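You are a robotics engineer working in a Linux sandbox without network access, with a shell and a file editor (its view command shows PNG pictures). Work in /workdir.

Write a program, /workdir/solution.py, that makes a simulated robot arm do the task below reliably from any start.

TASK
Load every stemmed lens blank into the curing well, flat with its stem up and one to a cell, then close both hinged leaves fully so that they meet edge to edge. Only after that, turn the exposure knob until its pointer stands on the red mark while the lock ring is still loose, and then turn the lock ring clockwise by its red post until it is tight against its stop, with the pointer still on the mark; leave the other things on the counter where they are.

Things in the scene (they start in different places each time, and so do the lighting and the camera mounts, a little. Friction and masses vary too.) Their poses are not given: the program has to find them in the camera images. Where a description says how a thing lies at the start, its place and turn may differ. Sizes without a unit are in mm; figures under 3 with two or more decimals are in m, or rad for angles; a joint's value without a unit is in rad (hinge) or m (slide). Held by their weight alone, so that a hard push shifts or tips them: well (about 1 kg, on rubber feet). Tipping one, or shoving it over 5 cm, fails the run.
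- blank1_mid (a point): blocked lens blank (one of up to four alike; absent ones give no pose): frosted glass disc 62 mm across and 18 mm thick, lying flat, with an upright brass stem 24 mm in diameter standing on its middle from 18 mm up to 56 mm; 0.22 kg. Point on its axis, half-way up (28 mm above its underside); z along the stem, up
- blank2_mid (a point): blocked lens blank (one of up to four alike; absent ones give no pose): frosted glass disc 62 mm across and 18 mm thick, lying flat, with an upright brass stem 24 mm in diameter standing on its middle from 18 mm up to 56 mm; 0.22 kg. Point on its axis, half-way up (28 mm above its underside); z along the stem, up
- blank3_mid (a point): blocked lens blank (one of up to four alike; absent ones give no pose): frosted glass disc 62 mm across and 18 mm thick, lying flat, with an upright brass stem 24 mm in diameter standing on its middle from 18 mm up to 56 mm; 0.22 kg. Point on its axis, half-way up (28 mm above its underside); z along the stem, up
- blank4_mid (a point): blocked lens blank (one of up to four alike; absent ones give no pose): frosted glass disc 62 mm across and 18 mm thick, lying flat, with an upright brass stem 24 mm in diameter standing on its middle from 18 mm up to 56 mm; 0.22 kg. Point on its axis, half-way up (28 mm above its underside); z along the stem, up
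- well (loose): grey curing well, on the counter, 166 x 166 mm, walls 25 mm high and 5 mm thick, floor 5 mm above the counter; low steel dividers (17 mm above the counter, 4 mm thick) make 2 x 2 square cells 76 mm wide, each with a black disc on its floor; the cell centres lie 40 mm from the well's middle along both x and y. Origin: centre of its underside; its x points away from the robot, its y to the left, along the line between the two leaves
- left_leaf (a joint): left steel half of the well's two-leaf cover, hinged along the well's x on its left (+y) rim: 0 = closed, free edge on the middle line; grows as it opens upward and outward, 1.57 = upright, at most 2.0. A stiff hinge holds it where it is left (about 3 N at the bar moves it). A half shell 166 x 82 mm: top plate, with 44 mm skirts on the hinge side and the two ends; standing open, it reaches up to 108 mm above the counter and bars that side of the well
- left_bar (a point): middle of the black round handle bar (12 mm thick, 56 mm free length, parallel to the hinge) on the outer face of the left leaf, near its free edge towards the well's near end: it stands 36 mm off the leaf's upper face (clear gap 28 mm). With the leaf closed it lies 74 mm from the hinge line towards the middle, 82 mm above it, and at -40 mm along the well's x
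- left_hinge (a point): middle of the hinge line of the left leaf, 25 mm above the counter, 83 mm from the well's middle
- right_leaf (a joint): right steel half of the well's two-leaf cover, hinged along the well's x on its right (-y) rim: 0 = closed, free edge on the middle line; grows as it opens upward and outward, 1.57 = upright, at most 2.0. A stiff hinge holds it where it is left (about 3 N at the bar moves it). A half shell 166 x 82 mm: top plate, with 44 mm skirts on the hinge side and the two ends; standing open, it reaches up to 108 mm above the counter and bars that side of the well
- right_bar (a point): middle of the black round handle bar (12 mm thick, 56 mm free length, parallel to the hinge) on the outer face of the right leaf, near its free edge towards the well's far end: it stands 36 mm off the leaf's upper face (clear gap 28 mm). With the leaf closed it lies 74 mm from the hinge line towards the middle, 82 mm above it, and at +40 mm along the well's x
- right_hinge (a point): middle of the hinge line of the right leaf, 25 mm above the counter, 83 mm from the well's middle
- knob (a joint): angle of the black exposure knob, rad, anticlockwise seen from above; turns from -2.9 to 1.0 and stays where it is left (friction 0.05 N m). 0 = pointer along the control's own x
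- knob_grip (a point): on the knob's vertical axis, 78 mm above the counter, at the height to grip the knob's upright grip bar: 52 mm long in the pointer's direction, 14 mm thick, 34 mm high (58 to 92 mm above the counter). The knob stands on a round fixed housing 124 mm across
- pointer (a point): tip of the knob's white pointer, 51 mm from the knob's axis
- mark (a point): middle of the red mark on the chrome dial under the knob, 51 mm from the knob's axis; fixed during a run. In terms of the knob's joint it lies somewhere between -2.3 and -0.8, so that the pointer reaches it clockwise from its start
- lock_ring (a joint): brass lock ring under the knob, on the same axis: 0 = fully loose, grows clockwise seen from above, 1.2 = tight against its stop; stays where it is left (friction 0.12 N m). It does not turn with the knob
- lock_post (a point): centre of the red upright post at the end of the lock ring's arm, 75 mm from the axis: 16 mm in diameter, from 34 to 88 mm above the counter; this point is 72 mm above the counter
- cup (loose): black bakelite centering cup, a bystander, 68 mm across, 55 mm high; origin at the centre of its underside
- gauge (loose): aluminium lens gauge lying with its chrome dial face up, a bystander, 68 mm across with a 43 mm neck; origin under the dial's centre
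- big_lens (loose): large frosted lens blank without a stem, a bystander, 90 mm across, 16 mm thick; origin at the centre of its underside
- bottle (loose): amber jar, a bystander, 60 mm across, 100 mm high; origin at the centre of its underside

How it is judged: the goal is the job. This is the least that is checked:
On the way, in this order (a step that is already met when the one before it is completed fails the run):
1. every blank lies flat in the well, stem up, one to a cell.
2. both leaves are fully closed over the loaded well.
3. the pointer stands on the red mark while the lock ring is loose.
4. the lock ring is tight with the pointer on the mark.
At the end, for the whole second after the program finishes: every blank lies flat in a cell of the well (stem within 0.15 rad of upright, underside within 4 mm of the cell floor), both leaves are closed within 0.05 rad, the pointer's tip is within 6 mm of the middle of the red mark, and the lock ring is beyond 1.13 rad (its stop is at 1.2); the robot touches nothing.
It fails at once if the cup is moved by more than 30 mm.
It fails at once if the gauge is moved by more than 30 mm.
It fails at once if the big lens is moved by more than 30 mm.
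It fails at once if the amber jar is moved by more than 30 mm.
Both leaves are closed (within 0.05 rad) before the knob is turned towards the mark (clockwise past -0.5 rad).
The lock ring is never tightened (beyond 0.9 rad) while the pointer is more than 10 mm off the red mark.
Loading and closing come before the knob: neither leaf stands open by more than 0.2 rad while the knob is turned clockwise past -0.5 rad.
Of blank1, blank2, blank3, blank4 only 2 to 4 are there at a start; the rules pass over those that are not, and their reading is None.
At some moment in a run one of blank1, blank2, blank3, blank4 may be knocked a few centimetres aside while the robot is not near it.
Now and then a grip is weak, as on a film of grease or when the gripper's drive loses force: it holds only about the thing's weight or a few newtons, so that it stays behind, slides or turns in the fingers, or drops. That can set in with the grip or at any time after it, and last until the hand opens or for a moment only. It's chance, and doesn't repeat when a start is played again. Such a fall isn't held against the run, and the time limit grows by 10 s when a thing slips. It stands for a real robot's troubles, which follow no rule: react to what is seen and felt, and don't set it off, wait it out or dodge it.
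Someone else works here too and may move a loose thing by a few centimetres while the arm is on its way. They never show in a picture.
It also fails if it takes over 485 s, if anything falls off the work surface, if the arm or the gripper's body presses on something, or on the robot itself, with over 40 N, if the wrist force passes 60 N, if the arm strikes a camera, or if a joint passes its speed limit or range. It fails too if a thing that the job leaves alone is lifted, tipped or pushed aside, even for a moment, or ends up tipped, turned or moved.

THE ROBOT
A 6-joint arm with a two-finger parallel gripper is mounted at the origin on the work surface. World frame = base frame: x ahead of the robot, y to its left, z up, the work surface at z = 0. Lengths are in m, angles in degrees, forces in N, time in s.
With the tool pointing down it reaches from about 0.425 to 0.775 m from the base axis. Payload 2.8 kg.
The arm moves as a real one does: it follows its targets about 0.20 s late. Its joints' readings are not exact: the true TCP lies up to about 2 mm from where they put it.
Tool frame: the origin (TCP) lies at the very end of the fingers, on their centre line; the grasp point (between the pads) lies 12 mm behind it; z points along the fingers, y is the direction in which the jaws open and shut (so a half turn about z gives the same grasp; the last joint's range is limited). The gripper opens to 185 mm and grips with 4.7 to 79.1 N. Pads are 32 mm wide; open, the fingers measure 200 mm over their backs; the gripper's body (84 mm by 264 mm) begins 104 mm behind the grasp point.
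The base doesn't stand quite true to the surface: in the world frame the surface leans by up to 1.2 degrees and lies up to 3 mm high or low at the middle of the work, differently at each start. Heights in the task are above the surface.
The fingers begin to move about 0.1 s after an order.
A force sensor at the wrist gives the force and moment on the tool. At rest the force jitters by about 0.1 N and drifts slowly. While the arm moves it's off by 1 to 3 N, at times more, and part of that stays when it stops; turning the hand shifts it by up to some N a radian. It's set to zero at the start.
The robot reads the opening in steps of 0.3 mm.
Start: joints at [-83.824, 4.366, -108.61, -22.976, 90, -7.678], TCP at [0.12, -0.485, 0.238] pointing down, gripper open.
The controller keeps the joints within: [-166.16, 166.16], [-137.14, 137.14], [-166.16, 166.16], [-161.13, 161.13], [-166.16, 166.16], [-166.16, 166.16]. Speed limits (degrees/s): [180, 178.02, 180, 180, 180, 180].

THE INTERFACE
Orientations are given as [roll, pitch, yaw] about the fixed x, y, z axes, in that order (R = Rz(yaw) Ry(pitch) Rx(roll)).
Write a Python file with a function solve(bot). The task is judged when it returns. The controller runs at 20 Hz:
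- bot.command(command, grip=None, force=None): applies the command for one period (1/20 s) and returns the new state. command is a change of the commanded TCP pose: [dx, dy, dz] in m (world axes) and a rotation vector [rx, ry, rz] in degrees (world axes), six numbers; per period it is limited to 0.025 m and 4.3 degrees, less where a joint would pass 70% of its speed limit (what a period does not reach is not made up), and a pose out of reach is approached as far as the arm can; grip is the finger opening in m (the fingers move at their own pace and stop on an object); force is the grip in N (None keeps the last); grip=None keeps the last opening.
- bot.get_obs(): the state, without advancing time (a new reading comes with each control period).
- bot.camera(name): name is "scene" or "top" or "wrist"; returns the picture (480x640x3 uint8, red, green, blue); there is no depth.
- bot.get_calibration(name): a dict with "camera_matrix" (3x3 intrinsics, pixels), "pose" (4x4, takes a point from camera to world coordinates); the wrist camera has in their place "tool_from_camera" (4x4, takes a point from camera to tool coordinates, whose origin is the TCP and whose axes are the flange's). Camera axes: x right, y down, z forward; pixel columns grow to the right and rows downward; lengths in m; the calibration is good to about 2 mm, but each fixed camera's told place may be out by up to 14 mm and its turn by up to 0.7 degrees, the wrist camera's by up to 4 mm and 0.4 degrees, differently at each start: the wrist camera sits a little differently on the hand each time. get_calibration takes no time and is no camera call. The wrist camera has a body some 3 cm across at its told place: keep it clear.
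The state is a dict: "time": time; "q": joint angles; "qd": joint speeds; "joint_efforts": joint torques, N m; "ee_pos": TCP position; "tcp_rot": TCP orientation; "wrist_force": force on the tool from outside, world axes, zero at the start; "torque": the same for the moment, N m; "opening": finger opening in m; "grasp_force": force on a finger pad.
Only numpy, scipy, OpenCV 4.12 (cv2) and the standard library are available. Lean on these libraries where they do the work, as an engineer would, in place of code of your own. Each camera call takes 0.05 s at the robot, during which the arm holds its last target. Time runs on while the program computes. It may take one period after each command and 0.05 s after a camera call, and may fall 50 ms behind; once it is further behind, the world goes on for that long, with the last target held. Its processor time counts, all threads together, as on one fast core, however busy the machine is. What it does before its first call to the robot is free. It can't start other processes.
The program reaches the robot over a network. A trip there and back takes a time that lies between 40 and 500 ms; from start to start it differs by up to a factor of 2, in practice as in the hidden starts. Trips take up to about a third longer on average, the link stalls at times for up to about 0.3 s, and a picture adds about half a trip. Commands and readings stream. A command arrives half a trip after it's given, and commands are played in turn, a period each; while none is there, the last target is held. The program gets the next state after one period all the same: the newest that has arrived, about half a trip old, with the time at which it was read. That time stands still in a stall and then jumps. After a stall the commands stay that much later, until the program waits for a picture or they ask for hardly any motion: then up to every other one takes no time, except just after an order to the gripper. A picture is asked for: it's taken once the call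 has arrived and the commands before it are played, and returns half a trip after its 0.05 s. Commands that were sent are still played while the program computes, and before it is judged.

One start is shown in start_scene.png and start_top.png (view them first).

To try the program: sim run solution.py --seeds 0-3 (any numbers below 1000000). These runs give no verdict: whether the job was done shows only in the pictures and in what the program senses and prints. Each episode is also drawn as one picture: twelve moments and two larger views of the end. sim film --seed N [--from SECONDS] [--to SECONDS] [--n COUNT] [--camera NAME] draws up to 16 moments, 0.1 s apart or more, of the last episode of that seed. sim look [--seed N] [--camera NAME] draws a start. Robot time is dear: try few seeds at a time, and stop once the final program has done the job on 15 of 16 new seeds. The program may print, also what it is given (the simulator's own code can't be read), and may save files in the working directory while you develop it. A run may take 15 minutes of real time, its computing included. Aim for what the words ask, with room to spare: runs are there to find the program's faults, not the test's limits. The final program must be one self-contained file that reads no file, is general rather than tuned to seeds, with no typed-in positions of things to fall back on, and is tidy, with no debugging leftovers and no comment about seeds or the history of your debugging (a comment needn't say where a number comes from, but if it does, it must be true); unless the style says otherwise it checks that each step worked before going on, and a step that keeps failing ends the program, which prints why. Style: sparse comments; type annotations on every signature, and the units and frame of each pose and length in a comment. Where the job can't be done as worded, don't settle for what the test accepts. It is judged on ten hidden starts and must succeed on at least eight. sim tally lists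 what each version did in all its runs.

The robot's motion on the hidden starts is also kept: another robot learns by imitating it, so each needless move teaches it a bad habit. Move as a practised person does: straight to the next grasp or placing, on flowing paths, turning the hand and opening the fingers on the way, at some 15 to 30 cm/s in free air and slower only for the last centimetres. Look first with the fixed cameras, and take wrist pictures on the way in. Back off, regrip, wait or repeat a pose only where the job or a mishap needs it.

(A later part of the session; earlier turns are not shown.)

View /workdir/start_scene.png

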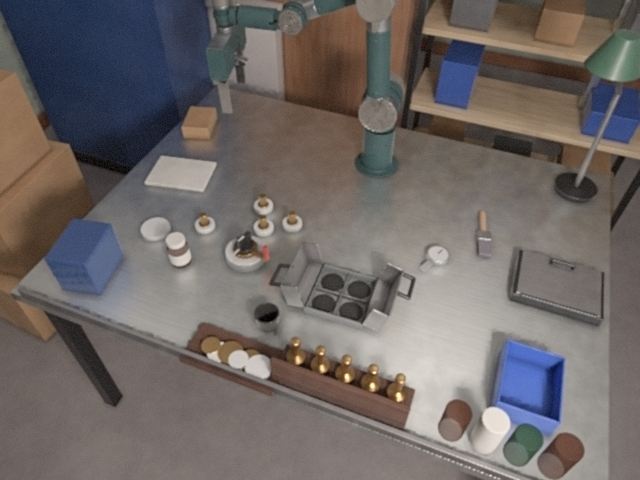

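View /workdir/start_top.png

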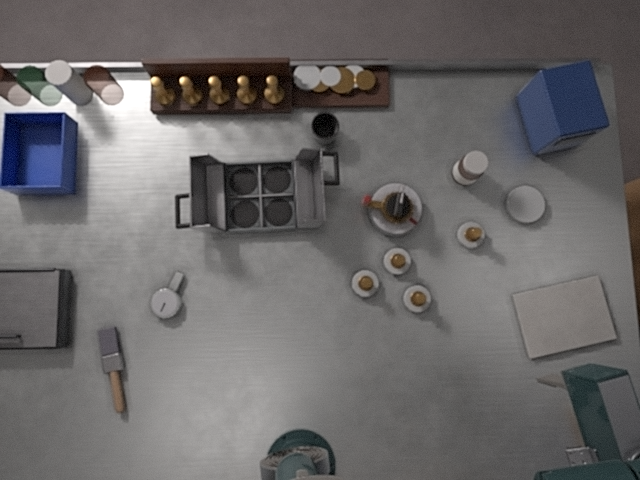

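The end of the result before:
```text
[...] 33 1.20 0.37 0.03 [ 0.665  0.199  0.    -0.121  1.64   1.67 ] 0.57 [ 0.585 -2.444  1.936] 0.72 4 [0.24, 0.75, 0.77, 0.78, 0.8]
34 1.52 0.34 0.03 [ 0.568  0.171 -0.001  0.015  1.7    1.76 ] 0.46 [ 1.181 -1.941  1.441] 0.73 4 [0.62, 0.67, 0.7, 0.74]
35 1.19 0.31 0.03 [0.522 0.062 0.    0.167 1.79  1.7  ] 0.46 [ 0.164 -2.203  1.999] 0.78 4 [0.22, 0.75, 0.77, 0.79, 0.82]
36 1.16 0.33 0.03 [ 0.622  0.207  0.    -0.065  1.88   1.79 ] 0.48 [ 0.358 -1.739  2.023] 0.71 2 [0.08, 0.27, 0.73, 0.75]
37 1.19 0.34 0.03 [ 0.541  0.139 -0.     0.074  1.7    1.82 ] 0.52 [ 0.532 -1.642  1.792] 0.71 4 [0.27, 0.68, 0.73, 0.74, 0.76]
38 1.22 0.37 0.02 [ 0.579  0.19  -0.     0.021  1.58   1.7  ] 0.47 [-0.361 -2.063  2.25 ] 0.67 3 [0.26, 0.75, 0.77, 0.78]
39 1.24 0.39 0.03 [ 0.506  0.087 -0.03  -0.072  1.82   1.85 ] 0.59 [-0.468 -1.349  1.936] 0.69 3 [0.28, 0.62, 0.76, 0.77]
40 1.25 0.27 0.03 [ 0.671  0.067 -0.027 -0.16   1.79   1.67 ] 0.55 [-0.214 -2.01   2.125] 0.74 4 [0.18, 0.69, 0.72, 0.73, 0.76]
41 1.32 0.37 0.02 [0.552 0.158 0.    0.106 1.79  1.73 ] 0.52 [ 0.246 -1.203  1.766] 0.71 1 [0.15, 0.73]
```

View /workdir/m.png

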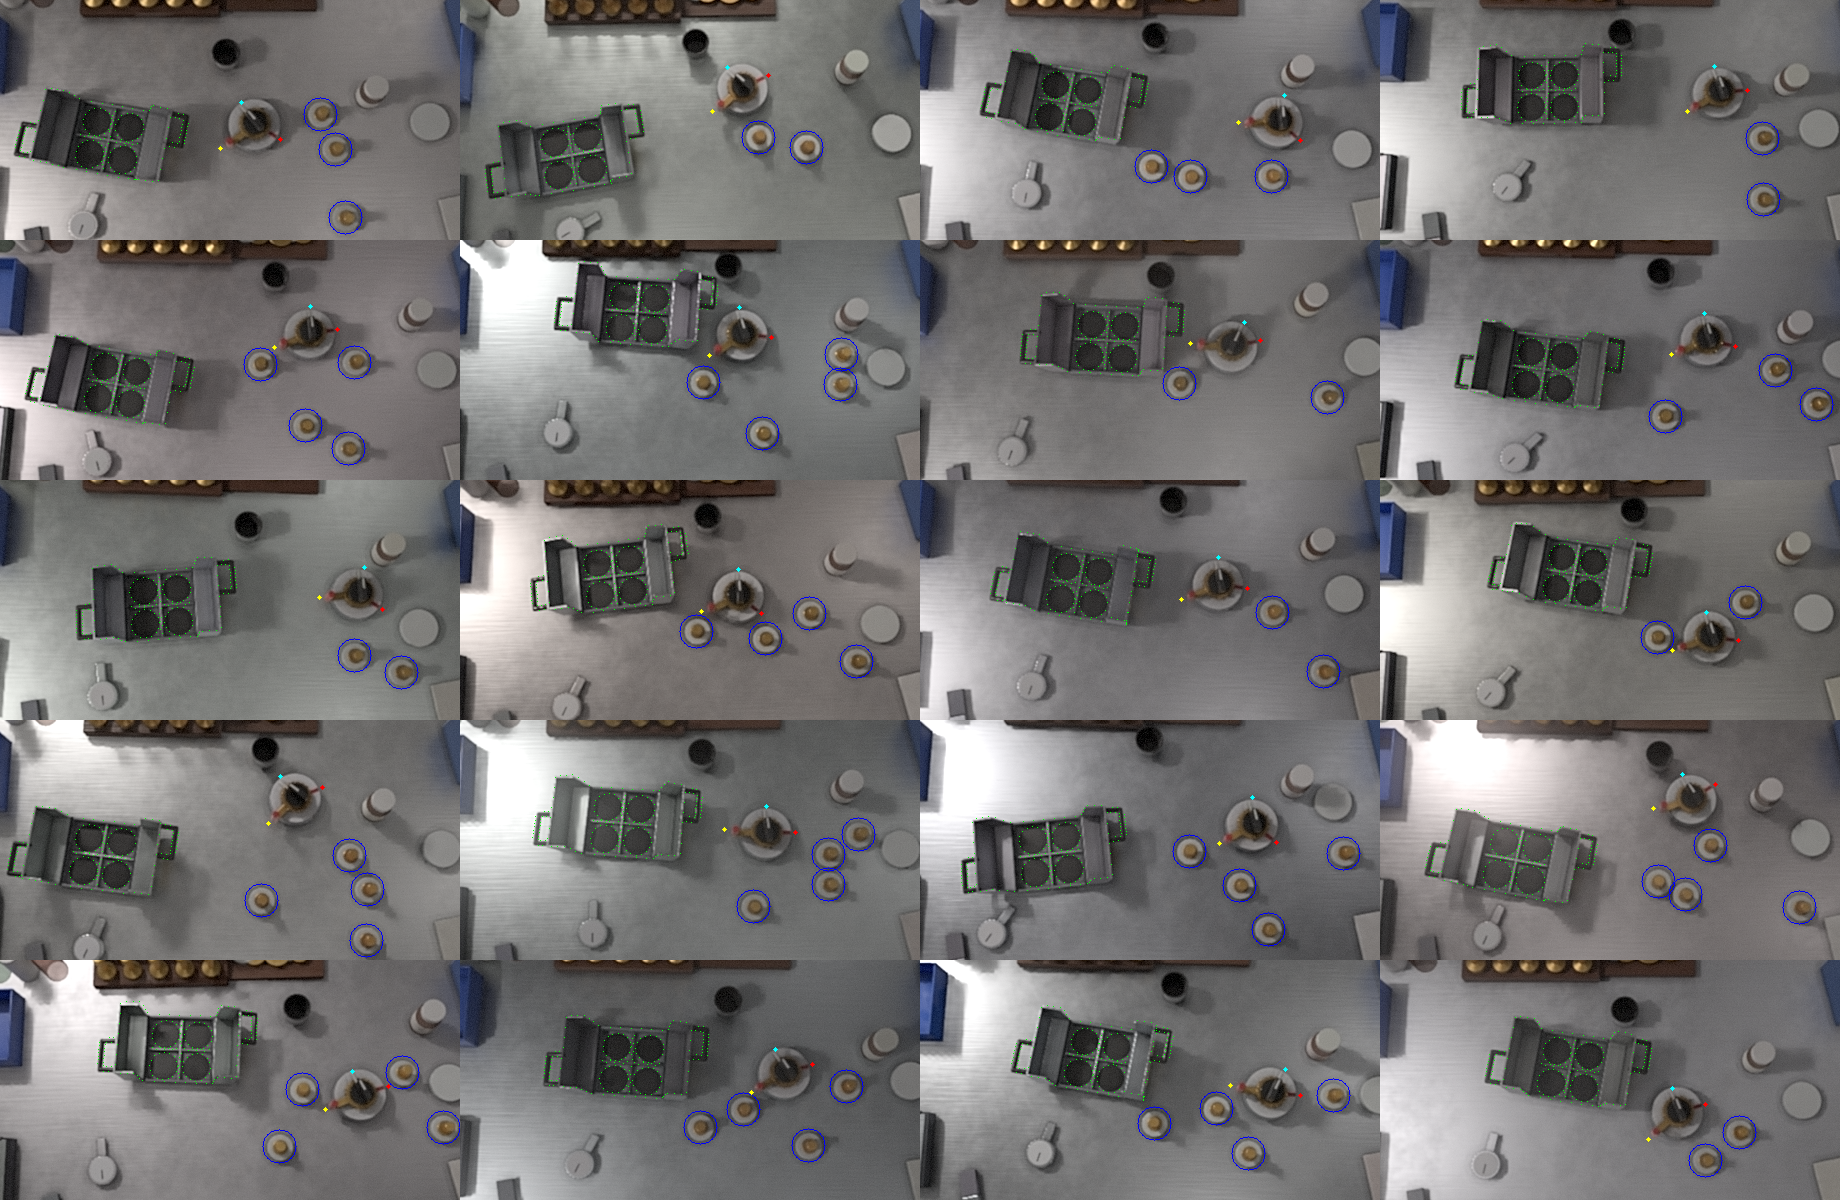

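```bash
cd /workdir; cat > t3.py <<'E'
from part1 import *
import pickle
cal,shots,log=pickle.load(open('data/p1.pkl','rb'))
K=cal['top']['camera_matrix'];T=cal['top']['pose'];outs=[]
for s in (20,41,34):
    im=cv2.imread(f'tops/{s}.png');v=View(im[...,::-1],K,T)
    b=cv2.cvtColor(np.clip(v.channels[1]*3+40,0,255).astype(np.uint8),cv2.COLOR_GRAY2BGR)
    outs.append(cv2.resize(np.hstack([im[150:380,230:560],b[150:380,230:560]]),None,fx=2,fy=2))
cv2.imwrite('m.png',np.vstack(outs))
E
python3 t3.py
```

View /workdir/m.png

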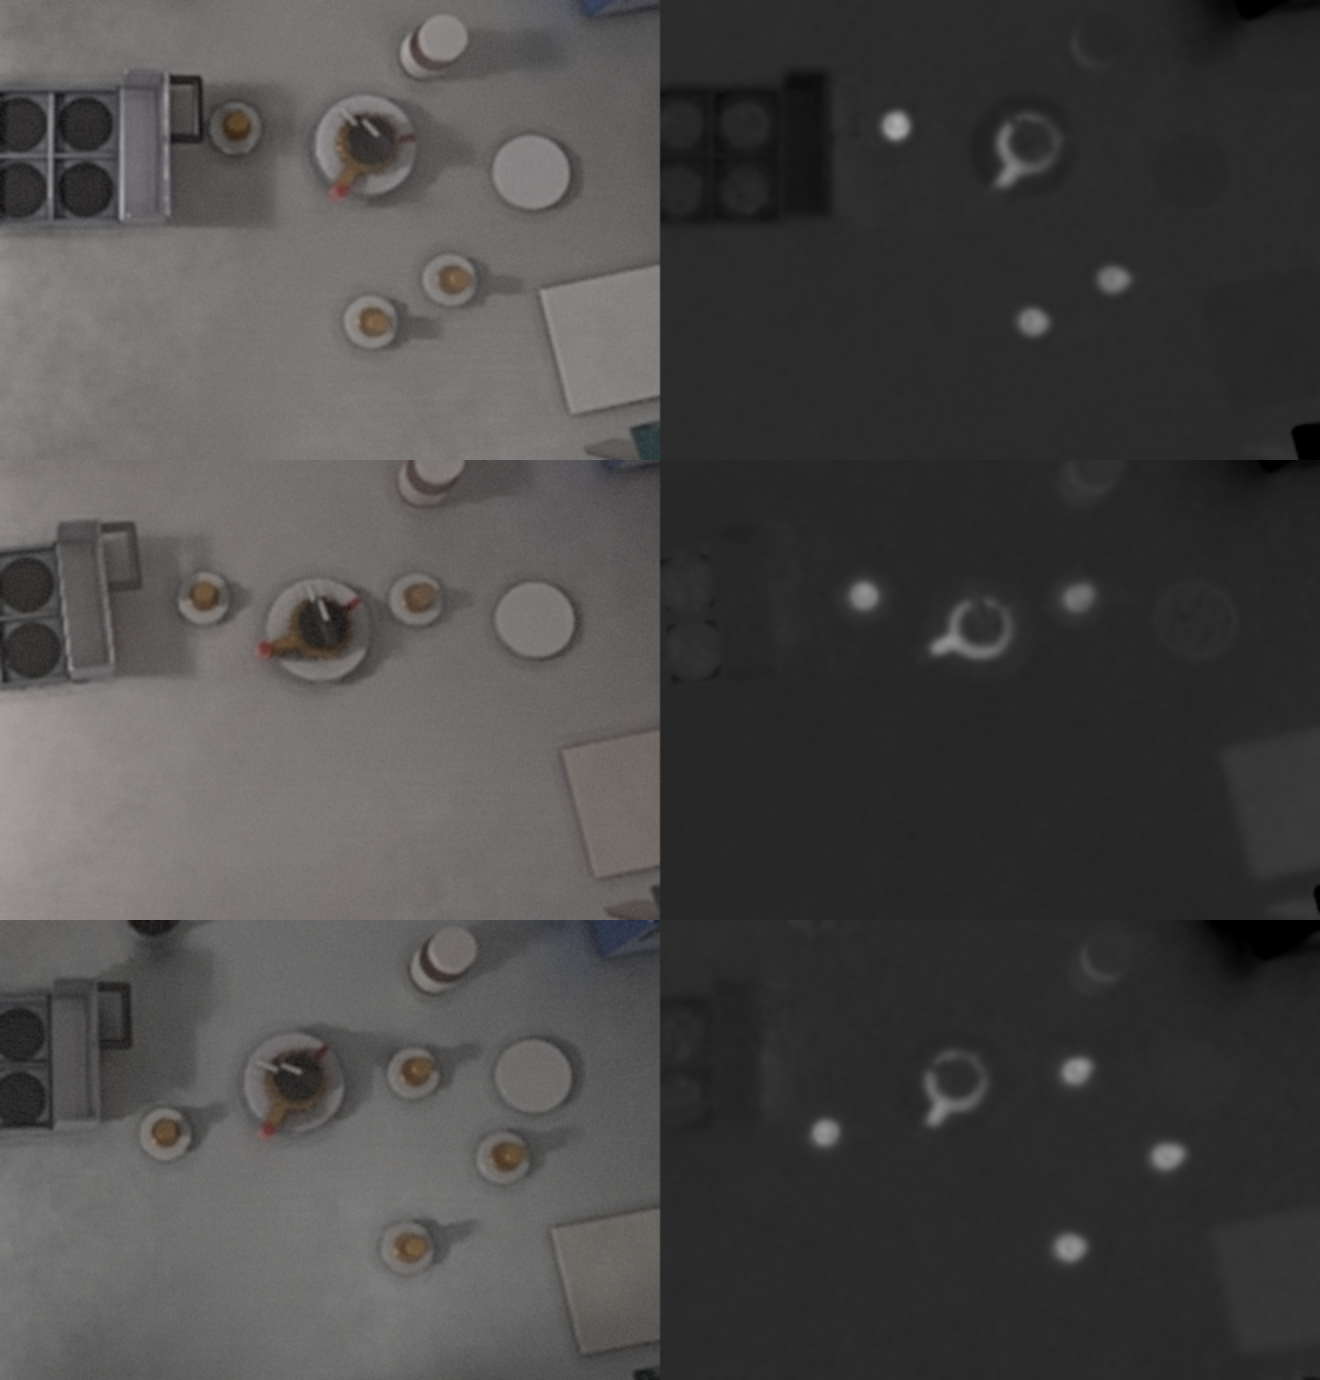

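```bash
cd /workdir; python3 - <<'E'
s=open('part1.py').read()
def rep(a,b):
    global s
    assert a in s,a
    s=s.replace(a,b)
rep("400 * np.minimum","600 * np.minimum")
rep('''        brass = cv2.GaussianBlur((self.channels[BRASS] * self.clear)[::shrink, ::shrink], (0, 0), size / shrink)
        peaks = np.argwhere((brass == cv2.dilate(brass, np.ones((9, 9)))) & (brass > 18))
''','''        brass = np.maximum(self.channels[BRASS] * self.clear, 0)[::shrink, ::shrink]
        brass = cv2.GaussianBlur(brass, (0, 0), size / shrink) - cv2.GaussianBlur(brass, (0, 0), 3 * size / shrink)
        peaks = np.argwhere((brass == cv2.dilate(brass, np.ones((9, 9)))) & (brass > 8))
''')
rep("fit.support > 0.6 and","fit.support > 0.5 and")
a=s.index('            step = least_squares(');b=s.index('        spread =')
s=s[:a]+'''            step = robust_step(system, misfit, reach / 3)
            offset = offset + step
        on_edge = np.abs(error + rates @ step) < 1.0
'''+s[b:]
a=s.index('def linear_misfit');b=s.index('def grid(')
s=s[:a]+'''def robust_step(rates: Array, error: Array, offset: Array, scale: float) -> Array:
    """Minimise a Cauchy loss of error + rates @ step (px) plus the square of offset + step."""
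    system, misfit = np.vstack([rates, np.eye(len(offset))]), np.concatenate([error, offset])

    def residuals(step: Array) -> Array:
        return system @ step + misfit

    def jacobian(step: Array) -> Array:
        return system.copy()

    def loss(squares: Array) -> Array:
        soft = np.arange(len(squares)) < len(error)
        return np.array([np.where(soft, np.log1p(squares), squares), 1 / (1 + soft * squares), 0 * squares])

    return least_squares(residuals, 0 * offset, jacobian, loss=loss, f_scale=scale, max_nfev=12).x


'''+s[b:]
a=s.index('            system = np.vstack([rates / self.NOISE');b=s.index('            offset = offset + step')
s=s[:a]+"            step = robust_step(rates, error, offset, reach / 3)\n"+s[b:]
rep('''        spread = sigma * np.sqrt(np.diag(np.linalg.inv(system.T @ system)))
''','')
rep("sigma, spread, on_edge","sigma, on_edge")
rep("    sigma: Array\n","")
rep("    NOISE = 1.0  # px, of one edge sample\n","")
a=s.index('        self.slopes =');b=s.index('        self.clear = ')
s=s[:a]+'''        slopes = [cv2.merge([cv2.Sobel(channel, -1, *order, scale=1 / 8) for order in ((1, 0), (0, 1))])
                  for channel in self.channels]
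        self.directions = np.array([s / (cv2.magnitude(*cv2.split(s)) + self.MIN_SLOPE)[..., None] for s in slopes])
'''+s[b:]
a=s.index('        row, column = self.indices(self.project(edges[:, :3] + shifts');b=s.index('    def snap')
s=s[:a]+'''        to_rays = self.pose[:3, :3] @ self.matrix.T
        rays, moves = np.float32((edges[:, :3] - self.eye) @ to_rays), np.float32(shifts @ to_rays)
        column, row, depth = (moves[:, [axis]] + rays[:, axis] for axis in range(3))
        column, row = column / depth, row / depth
        clear = cv2.remap(self.clear, column, row, cv2.INTER_NEAREST)
        slope = cv2.remap(self.directions.reshape(-1, self.clear.shape[1], 2), column,
                          row + np.float32(edges[:, 6] * len(self.clear)), cv2.INTER_NEAREST)
        normals, polarity = np.float32(self.normals(edges)), np.float32(edges[:, 7])
        across = (slope[..., 0] * normals[:, 0] + slope[..., 1] * normals[:, 1]) * clear
        return (across * np.where(polarity == 0, across, polarity * np.abs(across))).mean(axis=1)

'''+s[b:]
rep("workspace(step: float)","workspace(step: float)")
rep("grid(0.3, 0.55, step) + (0.5, 0, 0)","grid(0.25, 0.5, step) + (0.53, 0, 0)")
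open('part1.py','w').write(s)
E
OMP_NUM_THREADS=1 python3 t2.py
cat > part2.py <<'E'


# ---------------------------------------------------------------- motion
# A hand pose is the TCP's world x, y, z (m), its yaw, and its pitch about the jaws' axis (rad).

PERIOD = 0.05  # s
FREE_SPEED, NEAR_SPEED, ACCELERATION = 0.28, 0.08, 0.9  # m/s, m/s, m/s2
POSE_SCALE = np.array([1.0, 1.0, 1.0, 0.21, 0.3])  # m of path that a unit of each component counts for
FORCE_LIMIT = 30.0  # N of change within one move
WRIST_RANGE = 2.75  # rad of yaw either side of the arm's heading
WRIST_OFFSET = 0.066  # m by which the wrist lies beside the arm's plane


class Stop(NamedTuple):
    """A hand pose on a path, the speed (m/s) up to it, and the length (m) over which its corner is cut."""

    pose: Array
    speed: float = FREE_SPEED
    blend: float = 0.03


def hand_pose(point: Numbers, yaw: float, pitch: float = 0.0) -> Array:
    return np.array([*point[:3], yaw, pitch])


def hand_turn(pose: Array) -> Rotation:
    return Rotation.from_euler("xyz", (np.pi, pose[4], pose[3]))


def at_z(pose: Array, height: float) -> Array:
    """The same hand pose at another world z (m)."""
    return np.array([*pose[:2], height, *pose[3:]])


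def yaw_range(point: Numbers) -> tuple[float, float]:
    """The hand's yaws that the last joint allows at a world point (m)."""
    arm = np.arctan2(point[1], point[0]) - np.arcsin(WRIST_OFFSET / gap(point, (0, 0)))
    return arm - WRIST_RANGE, arm + WRIST_RANGE


def rounded_path(start: Array, stops: Sequence[Stop]) -> tuple[Array, Array]:
    """Points 1 mm apart (scaled hand poses) through the stops, and the speed limit (m/s) at each."""
    corners = np.array([start, *(stop.pose for stop in stops)]) * POSE_SCALE
    legs = np.linalg.norm(np.diff(corners, axis=0), axis=1) + 1e-9
    share = np.linspace(0, 1, 13)[:, None]
    points, speeds = [corners[0]], [stops[0].speed]
    for index, stop in enumerate(stops[:-1]):
        before, corner, after = corners[index:index + 3]
        cut_in = min(stop.blend / legs[index], 0.5 if index else 0.9)
        cut_out = min(stop.blend / legs[index + 1], 0.5)
        points += list(corner + (1 - share) ** 2 * cut_in * (before - corner) + share ** 2 * cut_out * (after - corner))
        speeds += [stop.speed] * 7 + [stops[index + 1].speed] * 6
    points, speeds = np.array([*points, corners[-1]]), np.array([*speeds, stops[-1].speed])
    along = np.concatenate([[0], np.cumsum(np.linalg.norm(np.diff(points, axis=0), axis=1) + 1e-9)])
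    even = np.linspace(0, along[-1], int(along[-1] / 0.001) + 4)
    points = np.column_stack([np.interp(even, along, column) for column in points.T])
    radius = np.hypot(points[:, 0], points[:, 1])
    points[:, :2] *= np.maximum(1, min(REACH[0], radius[0], radius[-1]) / radius)[:, None]
    return points, speeds[np.searchsorted(along, even).clip(max=len(speeds) - 1)]


def timed_path(start: Array, stops: Sequence[Stop]) -> Array:
    """One hand pose per control period along the stops, from rest to rest."""
    points, speeds = rounded_path(start, stops)
    steps = np.linalg.norm(np.diff(points, axis=0), axis=1) + 1e-9
    along = np.concatenate([[0], np.cumsum(steps)])
    bend = np.linalg.norm(np.gradient(np.gradient(points, along, axis=0), along, axis=0), axis=1)
    squares = np.minimum(speeds ** 2, 1.6 * ACCELERATION / (gaussian_filter1d(bend, 5) + 1e-6))
    squares[[0, -1]] = 0
    ramp = 2 * ACCELERATION * along
    squares = np.minimum(np.minimum.accumulate(squares - ramp) + ramp,
                         np.minimum.accumulate((squares + ramp)[::-1])[::-1] - ramp)
    speeds = np.sqrt(squares.clip(min=1e-12))
    times = np.concatenate([[0], np.cumsum(2 * steps / (speeds[1:] + speeds[:-1]))])
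    ticks = np.arange(-PERIOD, times[-1] + 3 * PERIOD, PERIOD)
    poses = np.column_stack([np.interp(ticks, times, column) for column in points.T])
    return gaussian_filter1d(poses, 1.0, axis=0, mode="nearest", radius=2) / POSE_SCALE


class Arm:
    def __init__(self, bot: Any) -> None:
        self.bot = bot
        self.state: State = bot.get_obs()
        self.target = hand_pose(self.state["ee_pos"], np.radians(self.state["tcp_rot"][2]))
        self.order: dict[str, float] = {}
        wrist = bot.get_calibration("wrist")
        self.matrix = np.array(wrist["camera_matrix"])
        self.camera = calibrate_wrist(bot.camera("wrist"), self.matrix, np.array(wrist["tool_from_camera"]),
                                      self.state["opening"])

    def tool(self) -> Array:
        """World pose of the tool frame, as last read."""
        return frame(self.state["ee_pos"], Rotation.from_euler("xyz", self.state["tcp_rot"], degrees=True).as_matrix())

    def force(self) -> Array:
        return np.array(self.state["wrist_force"])

    def send(self, pose: Array) -> None:
        turn = (hand_turn(pose) * hand_turn(self.target).inv()).as_rotvec(degrees=True)
        self.state = self.bot.command([*(pose[:3] - self.target[:3]), *turn], **self.order)
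        self.target, self.order = pose, {}

    def hold(self, seconds: float) -> None:
        for _ in range(round(seconds / PERIOD)):
            self.send(self.target)

    def grip(self, opening: float, force: float, wait: float = 0.0) -> None:
        """Order an opening (m) and grip force (N) with the next command."""
        self.order = {"grip": opening, "force": force}
        self.hold(wait)

    def move(self, stops: Sequence[Stop], mishap: Callable[[State], bool] | None = None) -> bool:
        """Follow the stops; brake and return False on a mishap or a hard contact."""
        poses, calm = timed_path(self.target, stops), self.force()
        for index, pose in enumerate(poses):
            self.send(pose)
            blocked = np.linalg.norm(self.force()) > np.linalg.norm(calm) + FORCE_LIMIT
            if blocked:
                return False
            if mishap and mishap(self.state):
                for tick in index + np.cumsum([0.75, 0.5, 0.3, 0.1]):
                    self.send(np.array([np.interp(tick, np.arange(len(poses)), column) for column in poses.T]))
                return False
        return True

    def look(self, free: bool = True) -> View:
        """A wrist picture at rest, with the hand masked; free says that the hand touches nothing fixed."""
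        self.hold(0.25)
        picture = self.bot.camera("wrist")
        self.state = self.bot.get_obs()
        for _ in range(10):
            if np.abs(self.state["qd"]).max() < 1.5:
                break
            self.hold(PERIOD)
        tool = self.tool()
        if free:
            self.target = hand_pose(tool[:3, 3], *self.target[3:])
        view = View(picture, self.matrix, tool @ self.camera)
        half = self.state["opening"] / 2
        for side in (LEFT, RIGHT):
            view.hide(apply(tool, [(x, side * (half + y), z) for x in (-0.016, 0.016)
                                   for y, z in ((0, 0), (0.0075, 0), (0, -0.11), (0.0135, -0.11))]))
        view.hide(apply(tool, [(x, y, -0.106) for x in (-0.03, 0.018) for y in (-0.13, 0.13)]))
        return view

    def top_view(self) -> View:
        top = self.bot.get_calibration("top")
        return View(self.bot.camera("top"), np.array(top["camera_matrix"]), np.array(top["pose"]))


# ---------------------------------------------------------------- the job

TRIES = 4
HOVER_H, CARRY_H = 0.135, 0.165  # m, TCP above the counter with an empty hand and with a blank
STEM_GRASP_H, KNOB_GRASP_H = 0.031, 0.068  # m, TCP above the counter
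BAR_GRASP_DEPTH = 0.010  # m, TCP below the bar's middle
STEM_OPENING, BAR_OPENING, KNOB_OPENING = 0.044, 0.028, 0.036  # m
STEM_FORCE, BAR_FORCE, KNOB_FORCE, POST_FORCE = 15.0, 9.0, 14.0, 9.0  # N
SHUT = 0.04  # rad, of both leaves together
ON_MARK = 0.05  # rad between pointer and mark


def stem_lost(state: State) -> bool:
    return state["opening"] < 2 * STEM_R - 0.006


class Job:
    def __init__(self, bot: Any) -> None:
        self.arm = Arm(bot)
        self.home = self.arm.target
        self.counter = Counter()
        view = self.arm.top_view()
        self.well = find_well(view, self.counter)
        middle = np.array([*Counter.MIDDLE, 0.0])
        self.control = find_control(view, middle, workspace(0.004) - middle, self.counter)
        self.loose = find_loose_blanks(view)  # world positions (m) of the blanks still to load
        self.count = len(self.loose)
        if not 2 <= self.count <= len(CELLS):
            raise Failure(f"the top camera shows {self.count} blanks")
        self.filled: set[int] = set()
        self.well_measured = False

    def above(self, point: Numbers, height: float, yaw: float) -> Array:
        """Hand pose at a height (m) above the counter at a world point."""
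        return hand_pose((point[0], point[1], self.counter.height(np.asarray(point)) + height), yaw)

    def travel(self, goal: Array, height: float = HOVER_H, mishap: Callable[[State], bool] | None = None) -> bool:
        """Rise straight to a height (m) above the counter and cross to a hand pose."""
        start = self.arm.target
        level = self.counter.height(start) + height
        rise = [Stop(at_z(start, level))] if start[2] < level - 0.01 and gap(start, goal) > 0.003 else []
        return self.arm.move([*rise, Stop(goal)], mishap)

    def hover(self, goal: Array, height: float = HOVER_H) -> View:
        if not self.travel(goal, height):
            raise Failure("the hand ran into something on its way")
        return self.arm.look()

    def descend(self, goal: Array, clear: float, slow: float) -> bool:
        """Line up above a hand pose at world z = clear (m), then go down, slowly for the last stretch (m)."""
        corner = at_z(goal, max(min(clear, self.arm.target[2]), goal[2] + slow + 0.002))
        return self.arm.move([Stop(corner, blend=0.02), Stop(at_z(goal, goal[2] + slow)), Stop(goal, NEAR_SPEED)])

    def measure_well(self, view: View, leaves: Iterable[int] = ()) -> None:
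        """Update the well, which may have been moved, and search the whole swing of the given leaves."""
        guess = Well((*self.well.values[:2], self.counter.height(self.well.values), *self.well.values[3:]), self.counter)
        model = guess.model(view, self.filled)
        shifts = grid(0.06, 0.06, 0.0025)
        well = guess.searched(view, model, shifts, [0.0] if self.well_measured else [-0.04, 0.0, 0.04])
        if self.well_measured and (gap(well.values, guess.values) > 0.005 or view.match(model(well.values))[0] < 0.15):
            well = guess.searched(view, model, shifts, np.arange(-0.32, 0.33, 0.04))
        well, _ = well.fitted(view, self.filled)
        for side in leaves:
            well = well.with_seen_leaf(view, side, np.arange(0, 2.03, 0.025))
        self.well, support = well.fitted(view, self.filled)
        if support < 0.35:
            raise Failure("the wrist camera does not show the well")
        self.counter.add(self.well.values[:3], 0.002)
        self.well_measured = True

    def blank_at(self, view: View, spot: Array) -> Array | None:
        """World pose of the blank whose stem was seen at a world spot (m), if it is one."""
        inside = self.well.covers(spot)
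        height = self.counter.height(spot) + (FLOOR_H if inside else 0.0)
        fit = standing_blank(view, spot, height, self.counter.doubt(spot))
        if fit.support > 0.6:
            return blank_pose(fit.values)
        tilts = [(0, 0), *(0.25 * heading(angle)[:2] for angle in np.arange(6) * np.pi / 3)]
        fit = max((standing_blank(view, spot, height + 0.006, 0.006, tilt, 0.15) for tilt in tilts),
                  key=attrgetter("support"))
        return blank_pose(fit.values) if fit.support > 0.5 else None

    def nearest_blank(self, view: View, place: Array) -> Array | None:
        """World pose of the blank not yet loaded that is nearest to a world place (m)."""
        for _, *spot in sorted((gap(spot, place), *spot) for spot in view.brass_spots()):
            loaded = any(gap(spot, self.well.cell(index)) < 0.02 for index in self.filled)
            if not loaded and gap(spot, place) < 0.2 and gap(spot, self.control) > DIAL_R:
                blank = self.blank_at(view, np.array(spot))
                if blank is not None:
                    return blank
        return None

    def survey(self) -> None:
        """Clear the top camera's view and find the blanks that are not in the well."""
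        self.travel(self.home, CARRY_H)
        self.arm.hold(0.3)
        self.loose = [place for place in find_loose_blanks(self.arm.top_view())
                      if all(gap(place, self.well.cell(index)) > 0.035 for index in self.filled)]
        if len(self.loose) + len(self.filled) < self.count:
            raise Failure("a blank is not standing anywhere within reach")

    def load_blank(self, place: Array) -> None:
        """Take the blank near a world place (m) to the next free cell, or note where it was lost."""
        self.arm.grip(STEM_OPENING, STEM_FORCE)
        view = self.hover(self.above(place, HOVER_H, self.well.yaw))
        if self.well.covers(place):
            self.measure_well(view)
        blank = self.nearest_blank(view, place)
        if blank is None:
            return self.survey()
        if (cell := self.well.cell_of(blank)) is not None:
            return self.filled.add(cell)
        if blank[2, 2] > np.cos(0.03) and not self.well.covers(blank[:3, 3]):
            self.counter.add(blank[:3, 3], 0.003)
        grasp = hand_pose(apply(blank, (0, 0, STEM_GRASP_H + 0.012)) - 0.012 * UP, self.well.yaw)
        if not self.descend(grasp, blank[2, 3] + 0.12, 0.015):
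            return self.loose.append(blank[:3, 3])
        self.arm.hold(0.05)
        self.arm.grip(0.0, STEM_FORCE, 0.3)
        lost_at: list[Array] = []

        def dropped(state: State) -> bool:
            if stem_lost(state):
                lost_at.append(np.array(state["ee_pos"]))
            return bool(lost_at)

        lookout = self.above(apply(self.well.pose, (-0.04, -0.04, 0)), CARRY_H, self.well.yaw)
        if not self.travel(lookout, CARRY_H, dropped) and not lost_at:
            raise Failure("the blank ran into something on its way")
        if not lost_at:
            view = self.arm.look()
        if lost_at or dropped(self.arm.state):
            print("a blank slipped out of the fingers")
            return self.loose.append(lost_at[0])
        self.set_down(view, np.linalg.inv(frame(grasp[:3], hand_turn(grasp).as_matrix())) @ blank)

    def set_down(self, view: View, expected: Array) -> None:
        """Put the held blank, whose pose in the tool frame should be expected, into the next free cell."""
        tool = self.arm.tool()
        start = apply(tool, (expected[0, 3], 0, expected[2, 3]))
        fits = [fit_blank(view, np.array([*(start - drop * UP), 0, 0]), (0.004, 0.004, 0.004, 0.05, 0.05), 0.004)
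                for drop in (0, 0.008, 0.016)]
        held = blank_pose(max(fits, key=attrgetter("support")).values)
        view.hide(cylinder_points(held, DISC_R, 0, DISC_H))
        self.measure_well(view)
        cell = min(set(range(len(CELLS))) - self.filled)
        yaw = self.arm.target[3]
        reach = rot(z=self.well.yaw - yaw) @ (tool[:3, 3] - held[:3, 3])
        goal = hand_pose(self.well.cell(cell) + reach + 0.001 * UP, self.well.yaw)
        self.descend(goal, goal[2] + 0.095, 0.02)
        self.arm.hold(0.15)
        self.arm.grip(STEM_OPENING, STEM_FORCE, 0.2)
        self.filled.add(cell)

    def look_at_leaf(self, side: int) -> View:
        swung = 0.15 < self.well.angle(side) < 1.45
        height = CARRY_H if swung else HOVER_H
        lookout = self.above(apply(self.well.pose, (-0.03 - 0.03 * side, side * 0.11, 0)), height, self.well.yaw)
        view = self.hover(lookout, height)
        self.measure_well(view, (side,))
        return view

    def check_cells(self, view: View) -> None:
        """Put every blank that does not lie flat in its cell back on the list."""
        spots = view.brass_spots()
        for cell in sorted(self.filled):
            floor = self.well.cell(cell)
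            blanks = [self.blank_at(view, spot) for spot in spots if gap(spot, floor) < 0.025]
            if not any(blank is not None and self.well.cell_of(blank) == cell for blank in blanks):
                print("a blank does not lie flat in its cell")
                self.filled.remove(cell)
                self.loose.append(floor)

    def load(self) -> None:
        """Load every blank; ends with the hand over the right leaf and the well freshly measured."""
        for _ in range(self.count + 2 * TRIES):
            nearest = int(np.argmin([gap(place, self.arm.target) for place in self.loose]))
            self.load_blank(self.loose.pop(nearest))
            if not self.loose:
                self.check_cells(self.look_at_leaf(RIGHT))
            if not self.loose:
                return
        raise Failure("the blanks could not all be loaded")

    def swing_leaf(self, side: int) -> bool:
        """Take a leaf by its bar and lead it shut; returns whether the bar was still held there."""
        def grasp(angle: float) -> Array:
            return hand_pose(self.well.with_angle(side, angle).bar(side) - BAR_GRASP_DEPTH * UP, self.well.yaw)

        def bar_lost(state: State) -> bool:
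            return not 2 * BAR_R - 0.005 < state["opening"] < BAR_OPENING + 0.004

        self.arm.grip(BAR_OPENING, BAR_FORCE)
        start = self.well.angle(side)
        held = self.descend(grasp(start), self.arm.target[2] - 0.005, 0.02)
        if held:
            self.arm.hold(0.05)
            self.arm.grip(0.0, BAR_FORCE, 0.3)
            angles = np.linspace(start, 0, int(start / 0.05) + 2)[1:]
            arc = [Stop(grasp(angle), 0.15 if angle > 0.15 else 0.05) for angle in angles]
            held = self.arm.move([*arc, Stop(grasp(-0.005) - (0, 0, 0.0015, 0, 0), 0.03)], bar_lost)
        self.well = self.well.with_angle(side, 0.0 if held else 0.8)
        return held

    def close_leaves(self) -> None:
        """Close the right leaf, over which the hand stands, and then the left."""
        side = RIGHT
        for _ in range(2 + TRIES):
            if self.swing_leaf(side) and self.well.angle(-side) < SHUT:
                view = self.arm.look(free=False)
                self.well, support = self.well.fitted(view, self.filled, 0.002)
                shut = self.well.angle(LEFT) + self.well.angle(RIGHT) < SHUT
                if support > 0.35 and shut and abs(self.arm.state["opening"] - 2 * BAR_R) < 0.003:
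                    return self.arm.grip(BAR_OPENING, BAR_FORCE, 0.15)
            else:
                self.arm.hold(0.15)
            self.arm.grip(BAR_OPENING, BAR_FORCE, 0.15)
            side = LEFT if self.well.angle(LEFT) > self.well.angle(RIGHT) else RIGHT
            self.look_at_leaf(side)
            if self.well.angle(-side) > SHUT and self.well.angle(side) < self.well.angle(-side):
                side = -side
                self.look_at_leaf(side)
        raise Failure("the leaves could not be closed")

    def look_at_control(self) -> None:
        self.arm.grip(KNOB_OPENING, KNOB_FORCE)
        yaw = self.knob_yaw()
        view = self.hover(self.above(self.control[:3] - 0.025 * heading(yaw), HOVER_H, yaw))
        self.control = find_control(view, np.array(self.control[:3]), grid(0.04, 0.04, 0.002), self.counter)

    def knob_turn(self) -> float:
        """The turn that brings the pointer to the mark, which is clockwise unless it has just passed it."""
        return 1.0 - (1.0 + self.control.pointer - self.control.mark) % (2 * np.pi)

    def knob_yaw(self) -> float:
        """The hand's yaw along the grip bar, facing the pointer's way if the wrist can then make the turn."""
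        low, high = yaw_range(self.control[:3])
        for yaw in wrap(self.control.pointer) + np.array([0, np.pi, -np.pi]):
            if low < min(yaw, yaw + self.knob_turn()) and max(yaw, yaw + self.knob_turn()) < high:
                return yaw
        raise Failure("the wrist cannot turn the knob as far as the mark")

    def reread_control(self, view: View) -> None:
        """Update pointer and post; the axis and the mark are fixed."""
        rough = control_parts(view, np.array(self.control[:3]), self.counter)._replace(mark=self.control.mark)
        self.control, _ = fit_control(view, rough, (0.001, 0.001, 0.001, 0.1, 0.02, 0.1), self.counter)

    def pointer_error(self) -> float:
        return abs(wrap(self.control.pointer - self.control.mark))

    def set_knob(self) -> None:
        for _ in range(TRIES):
            self.look_at_control()
            if self.pointer_error() < ON_MARK:
                return
            grasp = hand_pose(self.control.point(0, 0, KNOB_GRASP_H, self.counter), self.knob_yaw())
            if not self.descend(grasp, grasp[2] + 0.045, 0.02):
                continue
            self.arm.hold(0.05)
            self.arm.grip(0.0, KNOB_FORCE, 0.3)
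            for _ in range(2):
                turned = self.arm.move([Stop(self.arm.target + (0, 0, 0, self.knob_turn(), 0))])
                self.reread_control(self.arm.look(free=False))
                if not turned or not ON_MARK <= self.pointer_error() < 0.2:
                    break
            self.arm.grip(KNOB_OPENING, KNOB_FORCE, 0.2)
            if self.pointer_error() < ON_MARK:
                return
            print("the pointer is not on the mark yet")
        raise Failure("the pointer could not be set on the mark")

    def post_grasp(self, angle: float) -> Array:
        """Hand pose on the post at a world heading, with the camera over the knob."""
        point = self.control.point(angle, POST_ARM, KNOB_GRASP_H, self.counter)
        return hand_pose(point, float(np.clip(angle - np.pi, *yaw_range(point))))

    def tighten_ring(self) -> None:
        loose = self.control.post % (2 * np.pi)
        for _ in range(TRIES):
            angle = loose + wrap(self.control.post - loose)
            grasp, level = self.post_grasp(angle), self.control.z + POST_H + 0.025
            self.arm.move([Stop(at_z(self.arm.target, level), blend=0.02), Stop(at_z(grasp, level), blend=0.02),
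                           Stop(grasp, NEAR_SPEED)])
            self.arm.hold(0.05)
            self.arm.grip(0.0, POST_FORCE, 0.3)
            end = min(loose - RING_TRAVEL, angle) - 0.03
            angles = np.linspace(angle, end, int((angle - end) / 0.04) + 2)[1:]
            self.arm.move([Stop(self.post_grasp(a), 0.25 if a > end + 0.15 else 0.06) for a in angles])
            self.reread_control(self.arm.look(free=False))
            self.arm.grip(KNOB_OPENING, POST_FORCE, 0.2)
            if wrap(loose - self.control.post) > RING_TRAVEL - 0.04:
                return
            print("the lock ring is not tight yet")
        raise Failure("the lock ring could not be tightened")

    def run(self) -> None:
        self.load()
        self.close_leaves()
        self.set_knob()
        self.tighten_ring()
        self.arm.move([Stop(self.above(self.arm.target, HOVER_H, self.arm.target[3]))])
        self.arm.hold(0.3)
        if self.pointer_error() > 2 * ON_MARK:
            raise Failure("the pointer left the mark while the ring was tightened")
        print(f"done: {self.count} blanks loaded, leaves closed, pointer on the mark, ring tight")


def solve(bot: Any) -> None:
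    try:
        Job(bot).run()
    except Failure as failure:
        print(f"stopped: {failure}")
E
sed -i 's/^from typing import Any, NamedTuple/from operator import attrgetter\n&/' part1.py
cat part1.py part2.py > solution.py
cat > hooks.py <<'E'


import pickle, time as _t, traceback, sys
np.set_printoptions(precision=4,suppress=True,linewidth=200)
REC={'shots':[],'log':[],'fits':[]}
class Spy:
    def __init__(s,bot): s.b=bot; s.cal={n:bot.get_calibration(n) for n in('top','wrist')}; REC['cal']=s.cal
    def get_obs(s): return s.b.get_obs()
    def get_calibration(s,n): return s.b.get_calibration(n)
    def camera(s,n):
        im=s.b.camera(n); REC['shots'].append((n,im,s.b.get_obs(),sys._getframe(2).f_code.co_name)); return im
    def command(s,c,**k):
        o=s.b.command(c,**k); REC['log'].append((np.array(c),k,o,sys._getframe(3).f_code.co_name)); return o
_fit=View.fit
def fit(self,model,guess,sigma,reaches=(6,3,2)):
    f=_fit(self,model,guess,sigma,reaches); e=model(f.values)
    REC['fits'].append((len(REC['shots'])-1,sys._getframe(1).f_code.co_name,f.values,f.support,self.project(e[:,:3]),self.sees(e[:,:3]))); return f
View.fit=fit
def solve(bot):
    try:
        j=Job(Spy(bot)); REC['camera']=j.arm.camera
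        if 'MISCHIEF' in globals(): MISCHIEF(j)
        j.run()
    except Failure as f: print('stopped:',f)
    except Exception: print(traceback.format_exc())
    n='data/r_%d.pkl'%(int(REC['cal']['top']['pose'][0,3]*1e7)%100000); print(n); pickle.dump(REC,open(n,'wb'))
E
cat > show.py <<'E'
import pickle,sys,cv2,numpy as np
np.set_printoptions(precision=4,suppress=True,linewidth=200)
R=pickle.load(open(sys.argv[1],'rb'));outs=[]
for i,(n,im,o,who) in enumerate(R['shots']):
    im=im[...,::-1].copy();print(f"#{i} {n} {who} t={o['time']:.2f}",o['ee_pos'],'yaw %.1f open %.4f qd %.1f'%(o['tcp_rot'][2],o['opening'],np.abs(o['qd']).max()),np.round(o['wrist_force'],1))
    fs=[f for f in R['fits'] if f[0]==i]
    for k,f in enumerate(fs):
        if n=='wrist' and (f[3]>.3 or '-a' in sys.argv): print('      ',f[1],f[2],'%.2f'%f[3])
        if f[3]>.35 and not(k+1<len(fs) and fs[k+1][1]==f[1]=='fitted'):
            for u in f[4][f[5]]: cv2.circle(im,tuple((u+.5).astype(int).tolist()),1 if n=='wrist' else 0,(0,255,0),-1)
    cv2.putText(im,str(i),(5,470),0,1,(0,255,255),2);outs.append(im)
outs=outs[2:]
while len(outs)%4: outs.append(0*outs[0])
cv2.imwrite('m.png',np.vstack([np.hstack(outs[i:i+4]) for i in range(0,len(outs),4)]))
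L=R['log'];t=np.array([l[2]['time'] for l in L]);img=np.full((900,2000,3),255,np.uint8)
def pl(y,y0,sc,col): cv2.polylines(img,[np.c_[t/t[-1]*1990,y0-np.array(y)*sc].astype(np.int32)],False,col,1,cv2.LINE_AA)
for g in range(-30,31,10): cv2.line(img,(0,250-g*7),(2000,250-g*7),(220,220,220));cv2.putText(img,str(g),(0,250-g*7),0,.4,(0,0,0))
for s in range(0,int(t[-1]),2): x=int(s/t[-1]*1990);cv2.line(img,(x,0),(x,900),(235,235,235));cv2.putText(img,str(s),(x,895),0,.4,(0,0,0))
for a,c in enumerate([(0,0,255),(0,160,0),(255,0,0)]): pl([l[2]['wrist_force'][a] for l in L],250,7,c)
pl([min(l[2]['opening'],.06) for l in L],680,3000,(0,0,0));pl([l[2]['grasp_force'] for l in L],680,5,(200,0,200));pl([l[2]['ee_pos'][2] for l in L],880,1000,(255,0,0));pl([np.linalg.norm(l[0][:3])*20 for l in L],880,300,(0,140,255))
cv2.imwrite('m2.png',img)
E
cat solution.py hooks.py > dev.py
```

```text
0 0.44 0.11 0.10 [ 0.529  0.273  0.    -0.186  1.67   1.85 ] 0.58 [ 0.647 -2.758  1.63 ] 0.69 3 [0.1, 0.32, 0.73, 0.79, 0.79]
1 0.27 0.06 0.05 [ 0.492  0.264 -0.001  0.162  1.58   1.76 ] 0.49 [ 0.856 -1.98   1.463] 0.72 2 [0.16, 0.22, 0.31, 0.73, 0.73]
2 0.22 0.06 0.06 [ 0.619  0.182 -0.    -0.174  1.52   1.85 ] 0.58 [-0.149 -2.122  1.838] 0.66 3 [0.18, 0.19, 0.75, 0.76, 0.76]
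3 0.25 0.07 0.07 [ 0.649  0.135 -0.001 -0.003  1.76   1.73 ] 0.56 [ 0.328 -1.824  1.858] 0.76 2 [0.11, 0.15, 0.28, 0.73, 0.73]
4 0.29 0.10 0.09 [ 0.518  0.254 -0.001 -0.175  1.58   1.76 ] 0.48 [ 0.052 -1.489  1.996] 0.69 4 [0.13, 0.25, 0.36, 0.74, 0.74, 0.75, 0.76]
5 0.26 0.07 0.08 [ 0.694  0.111 -0.    -0.083  1.55   1.91 ] 0.46 [ 0.166 -1.834  2.073] 0.76 4 [0.12, 0.12, 0.23, 0.73, 0.74, 0.78, 0.79]
6 0.26 0.07 0.07 [ 0.623  0.088 -0.    -0.07   1.76   1.73 ] 0.57 [-0.51  -0.864  2.11 ] 0.73 2 [0.13, 0.13, 0.19, 0.24, 0.73, 0.77]
7 0.26 0.07 0.06 [ 0.553  0.141 -0.    -0.135  1.7    1.82 ] 0.55 [ 0.227 -2.041  1.826] 0.72 3 [0.14, 0.25, 0.28, 0.68, 0.73, 0.74]
8 0.23 0.06 0.04 [ 0.563  0.151 -0.     0.067  1.61   1.79 ] 0.60 [-0.143 -2.014  1.913] 0.65 2 [0.18, 0.27, 0.75, 0.76]
9 0.24 0.06 0.08 [ 0.634  0.166 -0.001  0.11   1.64   1.76 ] 0.47 [ 0.029 -2.283  2.038] 0.68 4 [0.17, 0.18, 0.42, 0.69, 0.74, 0.75, 0.76]
10 0.28 0.10 0.09 [ 0.614  0.154 -0.    -0.162  1.67   1.67 ] 0.50 [ 0.039 -1.746  2.013] 0.69 2 [0.12, 0.23, 0.26, 0.3, 0.76, 0.76]
11 0.28 0.08 0.06 [ 0.639  0.069 -0.001 -0.176  1.73   1.67 ] 0.53 [ 0.283 -2.017  1.672] 0.73 2 [0.12, 0.26, 0.7, 0.74]
12 0.28 0.08 0.08 [ 0.54   0.291 -0.    -0.136  1.73   1.79 ] 0.56 [ 0.844 -2.069  1.579] 0.66 4 [0.17, 0.34, 0.77, 0.79, 0.79, 0.81]
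13 0.28 0.08 0.07 [ 0.617  0.148 -0.    -0.088  1.79   1.88 ] 0.47 [ 0.08  -1.654  1.524] 0.70 4 [0.13, 0.14, 0.2, 0.61, 0.74, 0.74, 0.76]
14 0.22 0.08 0.05 [0.543 0.223 0.    0.096 1.88  1.88 ] 0.48 [ 0.128 -2.362  2.028] 0.70 4 [0.15, 0.25, 0.73, 0.73, 0.77, 0.83]
15 0.23 0.07 0.06 [ 0.527  0.207 -0.    -0.195  1.64   1.85 ] 0.36 [ 0.541 -1.566  1.411] 0.75 4 [0.18, 0.18, 0.23, 0.69, 0.76, 0.76, 0.82]
16 0.25 0.07 0.07 [ 0.65   0.103 -0.    -0.06   1.58   1.73 ] 0.40 [ 0.533 -1.828  1.46 ] 0.72 4 [0.16, 0.21, 0.23, 0.26, 0.73, 0.74, 0.76, 0.79]
17 0.22 0.06 0.07 [ 0.617  0.125 -0.    -0.078  1.73   1.79 ] 0.48 [ 0.567 -1.865  1.587] 0.75 4 [0.24, 0.26, 0.73, 0.74, 0.79, 0.81]
18 0.24 0.07 0.08 [ 0.627  0.111 -0.    -0.184  1.58   1.61 ] 0.53 [-0.536 -1.15   2.036] 0.72 4 [0.09, 0.15, 0.25, 0.28, 0.62, 0.74, 0.74, 0.79]
19 0.24 0.07 0.05 [ 0.603  0.08  -0.    -0.168  1.55   1.82 ] 0.46 [ 0.315 -1.625  2.021] 0.67 2 [0.13, 0.16, 0.75, 0.78]
20 0.28 0.09 0.09 [ 0.556  0.09  -0.001  0.002  1.76   1.76 ] 0.61 [ 0.649 -2.077  1.928] 0.70 3 [0.16, 0.34, 0.72, 0.73, 0.75]
21 0.29 0.08 0.08 [ 0.643  0.079  0.    -0.146  1.7    1.67 ] 0.52 [-0.336 -1.49   1.662] 0.67 2 [0.12, 0.2, 0.27, 0.74, 0.81]
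22 0.30 0.08 0.09 [ 0.548  0.133 -0.     0.046  1.67   1.79 ] 0.64 [ 0.984 -2.683  1.404] 0.72 4 [0.17, 0.32, 0.78, 0.79, 0.83, 0.87]
23 0.26 0.08 0.06 [ 0.54   0.077 -0.    -0.176  1.55   1.73 ] 0.54 [ 0.057 -1.864  2.014] 0.72 3 [0.18, 0.32, 0.42, 0.61, 0.69, 0.71]
24 0.25 0.07 0.06 [ 0.517  0.191 -0.    -0.036  1.64   1.7  ] 0.55 [-0.149 -1.547  2.292] 0.67 3 [0.17, 0.24, 0.72, 0.73, 0.78]
25 0.26 0.06 0.09 [ 0.638  0.227 -0.    -0.037  1.61   1.61 ] 0.42 [ 0.319 -0.915  1.924] 0.73 4 [0.17, 0.19, 0.25, 0.73, 0.75, 0.75, 0.8]
26 0.22 0.06 0.06 [ 0.511  0.125 -0.001  0.044  1.58   1.82 ] 0.53 [ 0.014 -2.119  1.737] 0.72 4 [0.18, 0.28, 0.31, 0.67, 0.69, 0.75, 0.78]
27 0.21 0.06 0.06 [ 0.664  0.183 -0.    -0.097  1.67   1.67 ] 0.62 [-0.469 -1.893  2.28 ] 0.69 3 [0.08, 0.25, 0.25, 0.74, 0.75, 0.77]
28 0.21 0.06 0.06 [ 0.608  0.136 -0.    -0.193  1.67   1.79 ] 0.55 [ 0.474 -1.511  1.61 ] 0.72 4 [0.12, 0.25, 0.28, 0.69, 0.7, 0.73, 0.78]
29 0.21 0.07 0.05 [ 0.502  0.081 -0.    -0.071  1.64   1.64 ] 0.54 [ 0.063 -1.354  2.046] 0.71 3 [0.16, 0.29, 0.76, 0.79, 0.83]
30 0.26 0.07 0.08 [ 0.567  0.15  -0.     0.041  1.82   1.82 ] 0.49 [ 0.482 -1.982  1.429] 0.73 4 [0.12, 0.16, 0.24, 0.25, 0.75, 0.79, 0.79, 0.83]
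31 0.26 0.07 0.07 [ 0.55   0.202 -0.001 -0.047  1.58   1.73 ] 0.62 [-0.186 -0.778  2.092] 0.66 4 [0.16, 0.21, 0.28, 0.73, 0.73, 0.75, 0.76]
32 0.24 0.06 0.04 [ 0.514  0.256  0.    -0.051  1.73   1.88 ] 0.52 [ 0.363 -1.581  1.813] 0.70 2 [0.09, 0.26, 0.76, 0.97]
33 0.25 0.07 0.07 [ 0.665  0.198  0.    -0.122  1.64   1.67 ] 0.57 [ 0.579 -2.437  1.942] 0.74 4 [0.1, 0.21, 0.75, 0.77, 0.78, 0.81]
34 0.25 0.08 0.08 [ 0.568  0.171 -0.     0.015  1.7    1.76 ] 0.45 [ 1.21  -1.979  1.432] 0.70 4 [0.15, 0.21, 0.67, 0.67, 0.68, 0.72]
35 0.21 0.06 0.06 [0.522 0.062 0.    0.167 1.79  1.7  ] 0.46 [ 0.185 -2.225  1.984] 0.78 4 [0.12, 0.26, 0.75, 0.77, 0.79, 0.82]
36 0.22 0.05 0.04 [ 0.622  0.208  0.    -0.066  1.76   1.79 ] 0.49 [ 0.371 -1.752  2.011] 0.69 2 [0.08, 0.22, 0.73, 0.75]
37 0.24 0.07 0.07 [ 0.541  0.139 -0.     0.074  1.7    1.82 ] 0.52 [ 0.582 -1.69   1.744] 0.68 4 [0.17, 0.27, 0.69, 0.73, 0.74, 0.76]
38 0.18 0.05 0.04 [ 0.579  0.19  -0.     0.021  1.58   1.7  ] 0.47 [-0.365 -2.057  2.263] 0.69 3 [0.09, 0.3, 0.76, 0.77, 0.78]
39 0.18 0.05 0.05 [ 0.501  0.084 -0.001 -0.073  1.73   1.79 ] 0.57 [-0.448 -1.367  1.924] 0.67 3 [0.13, 0.25, 0.67, 0.76, 0.81]
40 0.18 0.05 0.05 [ 0.664  0.064 -0.001 -0.162  1.73   1.64 ] 0.51 [-0.174 -2.051  2.087] 0.75 4 [0.16, 0.19, 0.69, 0.7, 0.71, 0.74]
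41 0.29 0.08 0.07 [0.552 0.158 0.    0.106 1.79  1.73 ] 0.52 [ 0.257 -1.214  1.755] 0.69 2 [0.09, 0.25, 0.73, 0.77]
```

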